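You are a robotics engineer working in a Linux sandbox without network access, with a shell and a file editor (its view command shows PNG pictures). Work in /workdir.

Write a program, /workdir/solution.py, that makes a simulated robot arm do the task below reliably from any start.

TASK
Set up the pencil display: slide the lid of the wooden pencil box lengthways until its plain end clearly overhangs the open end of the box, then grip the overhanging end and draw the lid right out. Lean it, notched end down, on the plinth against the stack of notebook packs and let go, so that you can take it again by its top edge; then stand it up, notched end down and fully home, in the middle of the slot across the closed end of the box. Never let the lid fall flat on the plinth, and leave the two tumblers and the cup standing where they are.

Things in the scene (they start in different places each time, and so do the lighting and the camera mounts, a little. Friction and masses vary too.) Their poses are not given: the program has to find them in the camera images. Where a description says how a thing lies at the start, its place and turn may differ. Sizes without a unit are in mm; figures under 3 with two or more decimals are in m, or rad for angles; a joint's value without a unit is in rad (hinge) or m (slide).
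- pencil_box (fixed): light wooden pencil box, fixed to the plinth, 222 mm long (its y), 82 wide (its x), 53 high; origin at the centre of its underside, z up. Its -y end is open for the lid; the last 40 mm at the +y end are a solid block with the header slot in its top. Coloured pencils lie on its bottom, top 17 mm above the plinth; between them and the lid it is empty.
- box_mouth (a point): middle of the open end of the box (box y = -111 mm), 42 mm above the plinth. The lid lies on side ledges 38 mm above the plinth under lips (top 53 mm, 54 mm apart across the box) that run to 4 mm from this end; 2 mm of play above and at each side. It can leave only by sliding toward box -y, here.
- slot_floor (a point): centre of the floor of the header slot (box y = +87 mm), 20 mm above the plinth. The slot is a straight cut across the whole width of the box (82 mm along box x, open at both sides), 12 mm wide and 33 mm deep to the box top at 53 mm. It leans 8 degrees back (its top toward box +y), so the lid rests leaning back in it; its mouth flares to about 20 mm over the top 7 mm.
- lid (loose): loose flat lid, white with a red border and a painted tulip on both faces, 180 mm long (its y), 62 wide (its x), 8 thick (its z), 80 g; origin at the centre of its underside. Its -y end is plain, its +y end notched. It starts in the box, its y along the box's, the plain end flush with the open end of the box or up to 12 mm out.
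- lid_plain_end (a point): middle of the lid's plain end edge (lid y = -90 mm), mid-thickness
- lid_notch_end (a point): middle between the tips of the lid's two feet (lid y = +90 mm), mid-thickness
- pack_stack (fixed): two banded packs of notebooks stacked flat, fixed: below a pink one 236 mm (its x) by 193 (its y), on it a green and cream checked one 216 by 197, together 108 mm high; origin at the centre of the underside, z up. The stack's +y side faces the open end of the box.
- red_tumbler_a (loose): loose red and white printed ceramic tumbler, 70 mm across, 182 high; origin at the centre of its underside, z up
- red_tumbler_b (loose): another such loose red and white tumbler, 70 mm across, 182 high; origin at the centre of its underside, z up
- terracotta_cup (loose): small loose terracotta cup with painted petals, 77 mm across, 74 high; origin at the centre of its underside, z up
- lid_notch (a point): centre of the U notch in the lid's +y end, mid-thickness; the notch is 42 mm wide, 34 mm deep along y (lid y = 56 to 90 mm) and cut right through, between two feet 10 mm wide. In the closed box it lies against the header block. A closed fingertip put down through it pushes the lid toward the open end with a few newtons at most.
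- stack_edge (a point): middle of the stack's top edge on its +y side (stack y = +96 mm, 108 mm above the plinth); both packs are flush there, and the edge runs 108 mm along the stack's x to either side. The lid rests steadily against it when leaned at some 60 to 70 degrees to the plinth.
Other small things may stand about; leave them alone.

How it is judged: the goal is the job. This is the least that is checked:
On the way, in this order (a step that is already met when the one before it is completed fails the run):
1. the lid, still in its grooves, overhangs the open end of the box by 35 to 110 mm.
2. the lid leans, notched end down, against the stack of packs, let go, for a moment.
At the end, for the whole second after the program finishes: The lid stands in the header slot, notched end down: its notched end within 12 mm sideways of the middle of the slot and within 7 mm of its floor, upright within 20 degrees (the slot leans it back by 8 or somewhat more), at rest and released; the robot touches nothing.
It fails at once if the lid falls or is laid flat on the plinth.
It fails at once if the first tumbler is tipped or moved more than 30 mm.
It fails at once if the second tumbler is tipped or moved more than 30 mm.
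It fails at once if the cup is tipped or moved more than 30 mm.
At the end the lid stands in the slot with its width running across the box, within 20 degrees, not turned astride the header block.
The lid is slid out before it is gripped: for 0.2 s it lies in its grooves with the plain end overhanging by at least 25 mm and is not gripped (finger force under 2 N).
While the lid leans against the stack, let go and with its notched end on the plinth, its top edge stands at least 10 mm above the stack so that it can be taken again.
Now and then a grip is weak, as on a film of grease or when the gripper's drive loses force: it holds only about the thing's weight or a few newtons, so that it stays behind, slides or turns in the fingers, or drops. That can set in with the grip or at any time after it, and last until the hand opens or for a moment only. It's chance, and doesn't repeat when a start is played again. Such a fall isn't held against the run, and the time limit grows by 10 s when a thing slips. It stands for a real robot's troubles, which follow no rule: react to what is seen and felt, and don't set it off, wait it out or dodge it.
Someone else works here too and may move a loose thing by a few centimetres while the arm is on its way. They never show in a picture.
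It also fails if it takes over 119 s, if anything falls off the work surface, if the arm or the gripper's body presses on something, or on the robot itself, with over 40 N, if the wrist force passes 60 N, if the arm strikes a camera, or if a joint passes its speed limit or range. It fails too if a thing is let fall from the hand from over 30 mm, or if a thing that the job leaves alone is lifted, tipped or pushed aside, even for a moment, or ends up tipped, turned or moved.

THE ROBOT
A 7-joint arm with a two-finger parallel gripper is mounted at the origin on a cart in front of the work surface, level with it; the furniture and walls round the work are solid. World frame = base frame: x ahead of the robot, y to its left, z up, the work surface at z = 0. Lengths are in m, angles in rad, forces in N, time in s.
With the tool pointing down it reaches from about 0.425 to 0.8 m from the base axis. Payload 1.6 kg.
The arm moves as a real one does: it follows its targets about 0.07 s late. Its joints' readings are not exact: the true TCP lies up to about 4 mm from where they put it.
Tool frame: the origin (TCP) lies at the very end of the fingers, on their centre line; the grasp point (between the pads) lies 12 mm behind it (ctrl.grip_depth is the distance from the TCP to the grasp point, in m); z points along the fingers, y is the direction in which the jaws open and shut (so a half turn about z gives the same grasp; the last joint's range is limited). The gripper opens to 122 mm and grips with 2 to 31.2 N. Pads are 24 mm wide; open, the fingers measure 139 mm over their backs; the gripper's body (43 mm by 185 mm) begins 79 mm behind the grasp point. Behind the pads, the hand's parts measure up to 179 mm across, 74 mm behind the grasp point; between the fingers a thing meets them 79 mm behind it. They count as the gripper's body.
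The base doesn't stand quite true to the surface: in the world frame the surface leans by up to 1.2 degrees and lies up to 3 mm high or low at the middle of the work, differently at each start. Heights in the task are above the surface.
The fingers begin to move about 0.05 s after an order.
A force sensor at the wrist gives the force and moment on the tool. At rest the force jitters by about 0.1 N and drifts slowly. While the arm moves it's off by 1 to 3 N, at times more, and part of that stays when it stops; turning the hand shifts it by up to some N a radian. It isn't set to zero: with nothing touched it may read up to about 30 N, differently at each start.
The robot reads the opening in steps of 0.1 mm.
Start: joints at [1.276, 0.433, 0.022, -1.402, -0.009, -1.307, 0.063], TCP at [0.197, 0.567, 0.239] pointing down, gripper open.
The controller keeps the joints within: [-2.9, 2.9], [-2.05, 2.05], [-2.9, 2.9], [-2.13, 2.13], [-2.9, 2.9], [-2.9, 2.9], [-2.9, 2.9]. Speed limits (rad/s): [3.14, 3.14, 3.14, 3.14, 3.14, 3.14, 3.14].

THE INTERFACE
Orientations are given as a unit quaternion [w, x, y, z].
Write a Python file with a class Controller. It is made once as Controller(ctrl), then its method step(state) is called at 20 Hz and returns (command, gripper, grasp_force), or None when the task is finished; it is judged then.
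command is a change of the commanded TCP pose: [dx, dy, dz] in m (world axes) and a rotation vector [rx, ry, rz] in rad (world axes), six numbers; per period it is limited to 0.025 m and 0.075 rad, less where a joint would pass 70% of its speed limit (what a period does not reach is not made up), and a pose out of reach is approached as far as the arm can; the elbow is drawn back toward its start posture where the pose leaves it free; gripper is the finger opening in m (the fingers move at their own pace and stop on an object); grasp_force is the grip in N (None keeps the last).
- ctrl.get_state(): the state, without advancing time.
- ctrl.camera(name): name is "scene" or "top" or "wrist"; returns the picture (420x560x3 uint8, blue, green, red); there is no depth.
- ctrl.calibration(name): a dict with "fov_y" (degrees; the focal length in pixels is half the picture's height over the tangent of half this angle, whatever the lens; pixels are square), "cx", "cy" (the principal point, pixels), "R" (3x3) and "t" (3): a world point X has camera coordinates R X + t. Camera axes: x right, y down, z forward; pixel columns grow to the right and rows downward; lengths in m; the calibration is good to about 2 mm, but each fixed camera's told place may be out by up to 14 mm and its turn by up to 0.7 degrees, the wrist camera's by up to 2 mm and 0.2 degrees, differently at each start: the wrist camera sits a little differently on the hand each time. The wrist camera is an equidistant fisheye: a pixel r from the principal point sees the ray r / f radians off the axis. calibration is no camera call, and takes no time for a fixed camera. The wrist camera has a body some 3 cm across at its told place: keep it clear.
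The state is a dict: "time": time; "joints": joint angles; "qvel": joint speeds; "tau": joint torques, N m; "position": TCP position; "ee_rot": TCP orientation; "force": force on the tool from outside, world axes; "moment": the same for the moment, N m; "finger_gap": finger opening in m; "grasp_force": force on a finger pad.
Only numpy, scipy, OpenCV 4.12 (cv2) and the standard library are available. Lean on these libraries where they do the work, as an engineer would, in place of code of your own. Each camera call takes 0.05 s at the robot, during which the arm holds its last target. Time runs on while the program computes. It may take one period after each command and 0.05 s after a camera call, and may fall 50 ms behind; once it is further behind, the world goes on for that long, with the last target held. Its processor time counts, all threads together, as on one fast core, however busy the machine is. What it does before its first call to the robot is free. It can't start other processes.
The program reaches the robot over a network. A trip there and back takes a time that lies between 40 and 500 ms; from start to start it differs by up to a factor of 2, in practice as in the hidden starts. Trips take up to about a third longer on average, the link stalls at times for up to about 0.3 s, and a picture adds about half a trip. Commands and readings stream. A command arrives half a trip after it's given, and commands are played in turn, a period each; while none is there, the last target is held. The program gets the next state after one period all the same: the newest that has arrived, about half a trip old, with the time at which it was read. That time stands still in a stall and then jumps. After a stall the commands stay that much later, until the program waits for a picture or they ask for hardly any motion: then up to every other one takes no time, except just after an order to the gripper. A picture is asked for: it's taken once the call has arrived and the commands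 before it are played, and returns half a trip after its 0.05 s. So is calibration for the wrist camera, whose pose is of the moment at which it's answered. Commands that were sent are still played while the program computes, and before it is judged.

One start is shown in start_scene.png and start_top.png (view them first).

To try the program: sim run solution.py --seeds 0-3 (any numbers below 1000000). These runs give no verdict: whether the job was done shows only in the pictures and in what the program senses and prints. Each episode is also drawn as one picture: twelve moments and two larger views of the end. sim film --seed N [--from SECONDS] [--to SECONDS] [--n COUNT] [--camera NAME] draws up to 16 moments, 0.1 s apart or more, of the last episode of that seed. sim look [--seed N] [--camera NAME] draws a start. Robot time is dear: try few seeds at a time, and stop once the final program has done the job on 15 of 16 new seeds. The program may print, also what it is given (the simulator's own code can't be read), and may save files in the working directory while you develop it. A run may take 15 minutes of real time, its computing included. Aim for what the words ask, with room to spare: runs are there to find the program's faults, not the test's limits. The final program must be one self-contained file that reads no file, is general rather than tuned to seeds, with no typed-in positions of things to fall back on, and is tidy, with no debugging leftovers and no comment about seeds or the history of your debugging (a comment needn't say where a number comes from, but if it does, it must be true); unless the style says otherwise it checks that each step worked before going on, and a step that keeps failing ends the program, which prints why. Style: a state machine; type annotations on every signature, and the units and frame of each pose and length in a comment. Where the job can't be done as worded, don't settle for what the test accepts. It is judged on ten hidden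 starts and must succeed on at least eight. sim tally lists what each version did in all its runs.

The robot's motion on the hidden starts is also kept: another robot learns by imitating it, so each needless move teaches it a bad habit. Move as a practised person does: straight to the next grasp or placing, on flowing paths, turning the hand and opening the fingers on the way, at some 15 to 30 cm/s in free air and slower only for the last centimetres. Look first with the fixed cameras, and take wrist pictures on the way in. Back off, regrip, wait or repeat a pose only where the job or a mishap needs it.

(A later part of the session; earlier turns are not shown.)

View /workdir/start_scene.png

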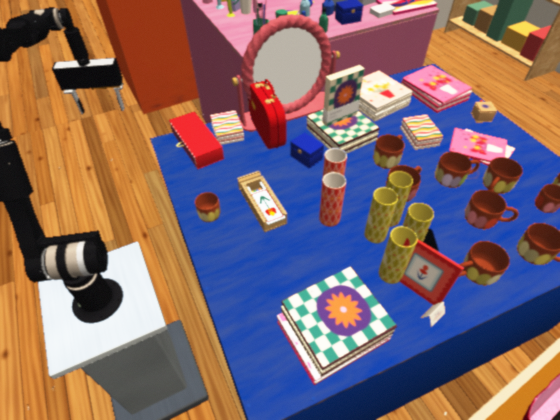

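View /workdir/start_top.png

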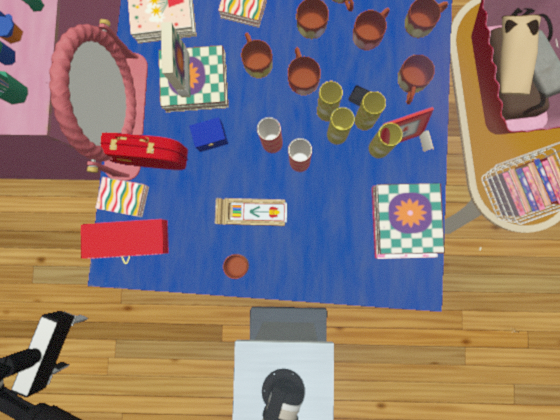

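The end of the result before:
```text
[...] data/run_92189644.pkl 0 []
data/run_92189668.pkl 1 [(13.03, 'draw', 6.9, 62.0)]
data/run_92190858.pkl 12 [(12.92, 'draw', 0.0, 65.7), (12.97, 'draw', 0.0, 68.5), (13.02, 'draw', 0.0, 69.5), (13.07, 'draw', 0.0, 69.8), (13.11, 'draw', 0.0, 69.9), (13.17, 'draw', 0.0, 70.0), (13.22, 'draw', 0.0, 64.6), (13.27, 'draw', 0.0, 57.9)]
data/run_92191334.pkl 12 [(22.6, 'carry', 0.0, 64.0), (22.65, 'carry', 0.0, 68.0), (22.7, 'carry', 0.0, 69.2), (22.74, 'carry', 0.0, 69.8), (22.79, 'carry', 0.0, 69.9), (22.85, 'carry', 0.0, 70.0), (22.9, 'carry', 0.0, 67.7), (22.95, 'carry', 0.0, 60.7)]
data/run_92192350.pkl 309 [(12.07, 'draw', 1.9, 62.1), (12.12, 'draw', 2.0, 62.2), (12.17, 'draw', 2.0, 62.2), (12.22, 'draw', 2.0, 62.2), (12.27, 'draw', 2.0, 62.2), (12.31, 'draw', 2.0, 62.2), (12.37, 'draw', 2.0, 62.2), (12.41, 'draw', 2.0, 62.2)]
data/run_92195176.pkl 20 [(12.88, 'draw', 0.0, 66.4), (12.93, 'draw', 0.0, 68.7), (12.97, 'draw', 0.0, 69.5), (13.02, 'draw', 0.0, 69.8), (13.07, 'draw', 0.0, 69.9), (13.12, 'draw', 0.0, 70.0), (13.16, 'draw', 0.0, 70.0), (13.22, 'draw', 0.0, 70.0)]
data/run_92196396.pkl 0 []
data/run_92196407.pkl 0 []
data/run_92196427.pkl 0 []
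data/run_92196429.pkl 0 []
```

```bash
cd /workdir; sim run solution.py --seeds 1004-1009 | grep -v drawn
```

```text
seed 1004: ran (29.99 s, 0.99 s of it while the program computed)
  peaks (forces smoothed over 0.04 s; joint_speed as a share of its limit): {'wrist_N': 9.35, 'joint_speed': 0.4}
  printed:
    The lid stands in the slot: 0.0 mm from its middle, 1.8 mm from its floor, 16.7 degrees from upright.
seed 1005: ran (31.08 s, 0.91 s of it while the program computed)
  peaks (forces smoothed over 0.04 s; joint_speed as a share of its limit): {'wrist_N': 7.66, 'joint_speed': 0.44}
  printed:
    The lid stands in the slot: 0.1 mm from its middle, 2.0 mm from its floor, 16.7 degrees from upright.
seed 1006: ran (29.56 s, 1.0 s of it while the program computed)
  peaks (forces smoothed over 0.04 s; joint_speed as a share of its limit): {'wrist_N': 10.26, 'joint_speed': 0.43}
  printed:
    The lid stands in the slot: 0.4 mm from its middle, 1.3 mm from its floor, 16.8 degrees from upright.
seed 1007: ran (30.18 s, 0.92 s of it while the program computed)
  peaks (forces smoothed over 0.04 s; joint_speed as a share of its limit): {'wrist_N': 6.33, 'joint_speed': 0.44}
  printed:
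    The lid stands in the slot: 0.4 mm from its middle, 0.7 mm from its floor, 17.2 degrees from upright.
seed 1008: ran (30.44 s, 0.95 s of it while the program computed)
  peaks (forces smoothed over 0.04 s; joint_speed as a share of its limit): {'wrist_N': 9.29, 'joint_speed': 0.45}
  printed:
    The lid stands in the slot: 0.3 mm from its middle, 0.8 mm from its floor, 17.0 degrees from upright.
seed 1009: ran (30.43 s, 0.94 s of it while the program computed)
  peaks (forces smoothed over 0.04 s; joint_speed as a share of its limit): {'wrist_N': 6.28, 'joint_speed': 0.39}
  printed:
    The lid stands in the slot: 0.1 mm from its middle, 2.3 mm from its floor, 16.8 degrees from upright.
6 run
```

```bash
cd /workdir; sim run solution.py --seeds 1010-1015 | grep -v drawn; sim tally; python3 - <<'EOF'
import cv2,glob,numpy as np
ims=[]
for s in range(1000,1016):
    im=cv2.imread(glob.glob(f'pics/film_*_{s}.png')[0]);t=im[0:225,0:300];e=im[450:675,900:1200]
    w=im[675+130:675+310,200:420];w=cv2.resize(w,(275,225));cv2.putText(w,str(s),(5,15),0,.5,(255,255,255))
    ims.append(np.hstack([w,cv2.addWeighted(t,.5,e,.5,0)]))
cv2.imwrite('m.png',np.vstack([np.hstack(ims[i:i+4]) for i in range(0,16,4)]))
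EOF
```

View /workdir/m.png

```text
seed 1010: ran (30.91 s, 0.83 s of it while the program computed)
  peaks (forces smoothed over 0.04 s; joint_speed as a share of its limit): {'wrist_N': 6.68, 'joint_speed': 0.36}
  printed:
    The lid stands in the slot: 0.1 mm from its middle, 1.1 mm from its floor, 16.9 degrees from upright.
seed 1011: ran (29.67 s, 0.92 s of it while the program computed)
  peaks (forces smoothed over 0.04 s; joint_speed as a share of its limit): {'wrist_N': 6.67, 'joint_speed': 0.48}
  printed:
    The lid stands in the slot: 0.2 mm from its middle, 1.7 mm from its floor, 17.0 degrees from upright.
seed 1012: ran (30.27 s, 0.86 s of it while the program computed)
  peaks (forces smoothed over 0.04 s; joint_speed as a share of its limit): {'wrist_N': 7.0, 'joint_speed': 0.47}
  printed:
    The lid stands in the slot: 0.3 mm from its middle, 0.9 mm from its floor, 17.3 degrees from upright.
seed 1013: ran (29.75 s, 0.88 s of it while the program computed)
  peaks (forces smoothed over 0.04 s; joint_speed as a share of its limit): {'wrist_N': 7.91, 'joint_speed': 0.32}
  printed:
    The lid stands in the slot: 0.2 mm from its middle, 1.9 mm from its floor, 16.7 degrees from upright.
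seed 1014: ran (29.38 s, 0.88 s of it while the program computed)
  peaks (forces smoothed over 0.04 s; joint_speed as a share of its limit): {'wrist_N': 6.36, 'joint_speed': 0.4}
  printed:
    The lid stands in the slot: 0.0 mm from its middle, 1.1 mm from its floor, 17.4 degrees from upright.
seed 1015: ran (30.42 s, 0.94 s of it while the program computed)
  peaks (forces smoothed over 0.04 s; joint_speed as a share of its limit): {'wrist_N': 18.34, 'joint_speed': 0.38}
  printed:
    The lid stands in the slot: 1.0 mm from its middle, 1.9 mm from its floor, 16.8 degrees from upright.
6 run
version 1, dev/probe1.py: 1 runs, on seeds 0; peak wrist force 2 N, highest fall 0 mm, largest shift of a thing to be left alone 0 mm
version 2, dev/dbg.py: 1 runs, on seeds 0; peak wrist force 14 N, highest fall 0 mm, largest shift of a thing to be left alone 0 mm
version 3, dev/dbg.py: 1 runs, on seeds 24; peak wrist force 11 N, highest fall 0 mm, largest shift of a thing to be left alone 0 mm
version 4, dev/dbg.py: 4 runs, on seeds 1-2,37,47; peak wrist force 10 N, highest fall 0 mm, largest shift of a thing to be left alone 0 mm
version 5, dev/dbg.py: 1 runs, on seeds 37; peak wrist force 15 N, highest fall 27 mm, largest shift of a thing to be left alone 0 mm
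version 6, dev/dbg.py: 1 runs, on seeds 3; peak wrist force 14 N, highest fall 36 mm, largest shift of a thing to be left alone 0 mm
version 7, dev/dbg.py: 1 runs, on seeds 5; peak wrist force 4 N, highest fall 0 mm, largest shift of a thing to be left alone 0 mm
version 8, dev/dbg.py: 1 runs, on seeds 6; peak wrist force 7 N, highest fall 0 mm, largest shift of a thing to be left alone 0 mm
version 9, dev/dbg.py: 4 runs, on seeds 71,92,122-123; peak wrist force 16 N, highest fall 0 mm, largest shift of a thing to be left alone 0 mm
version 10, solution.py as it stands: 16 runs, on seeds 1000-1015; peak wrist force 18 N, highest fall 0 mm, largest shift of a thing to be left alone 0 mm
```

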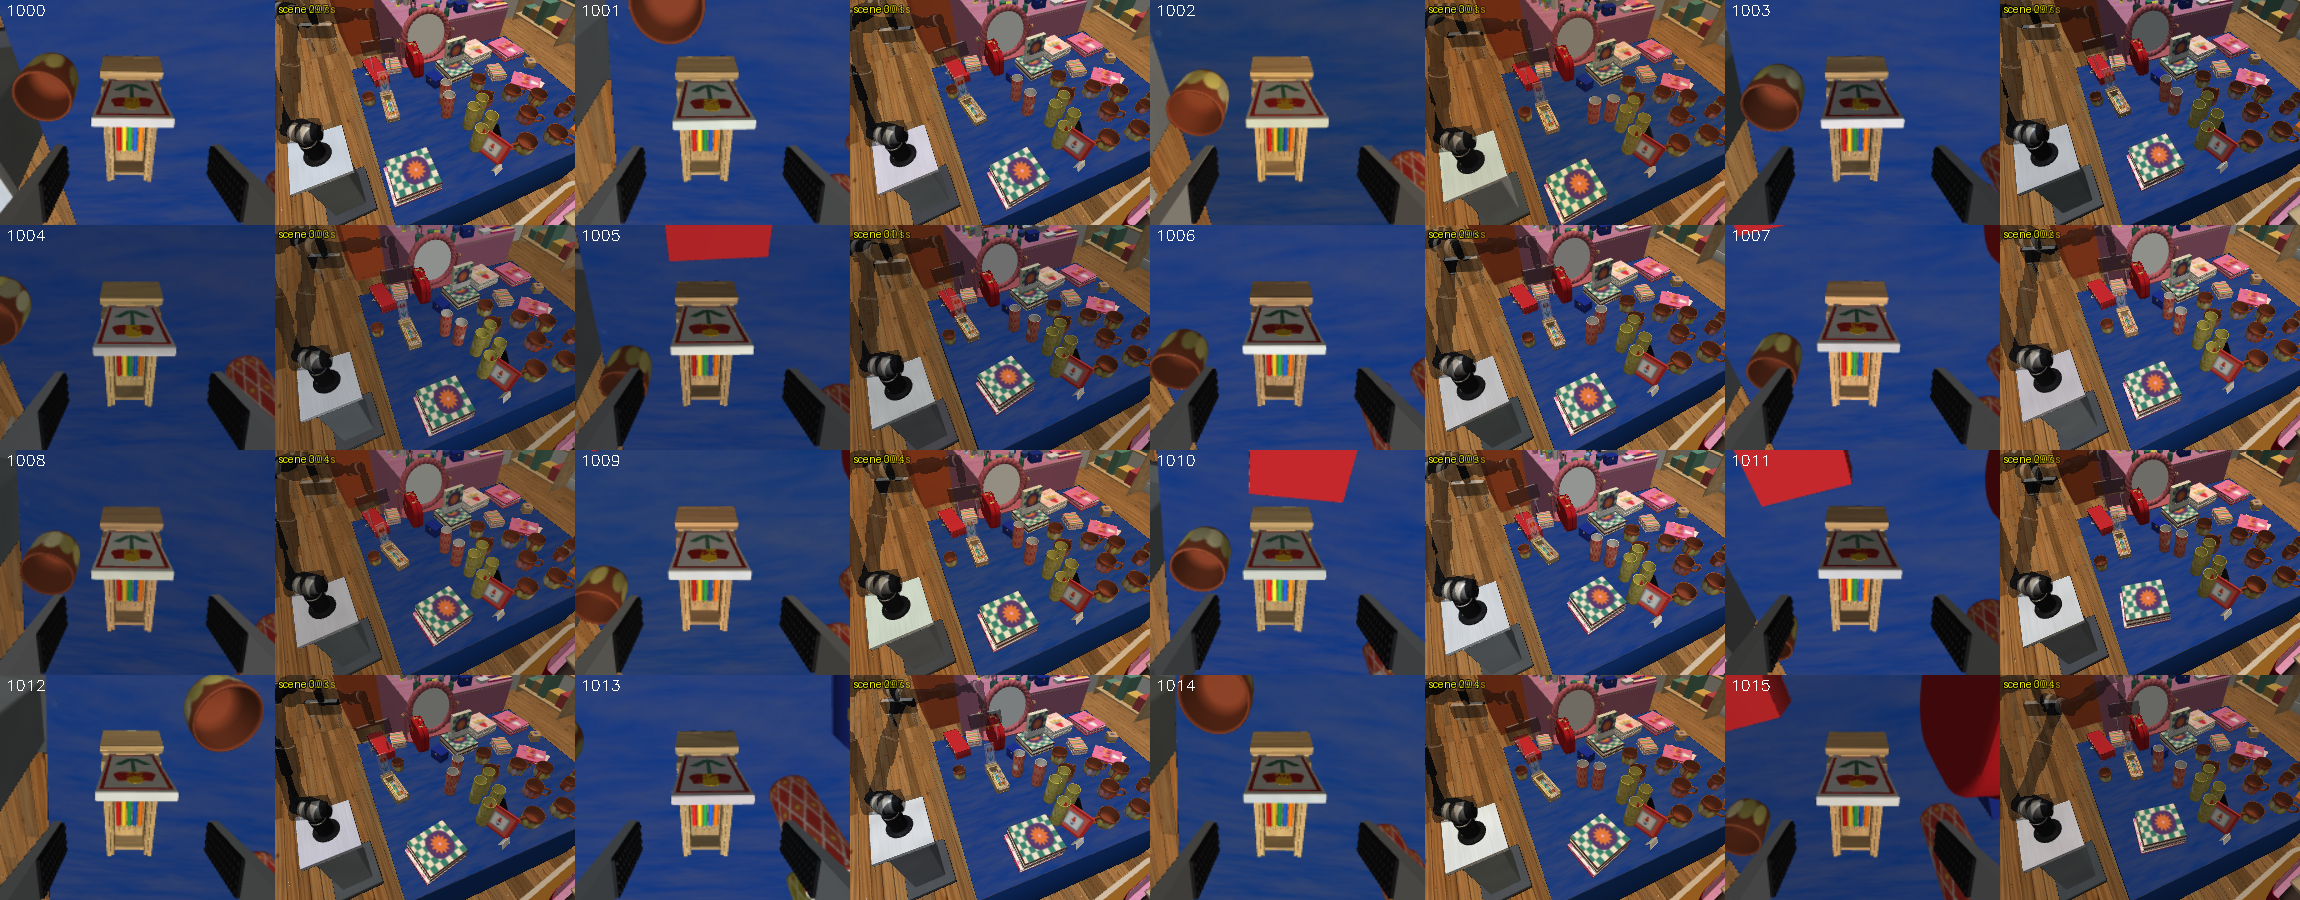

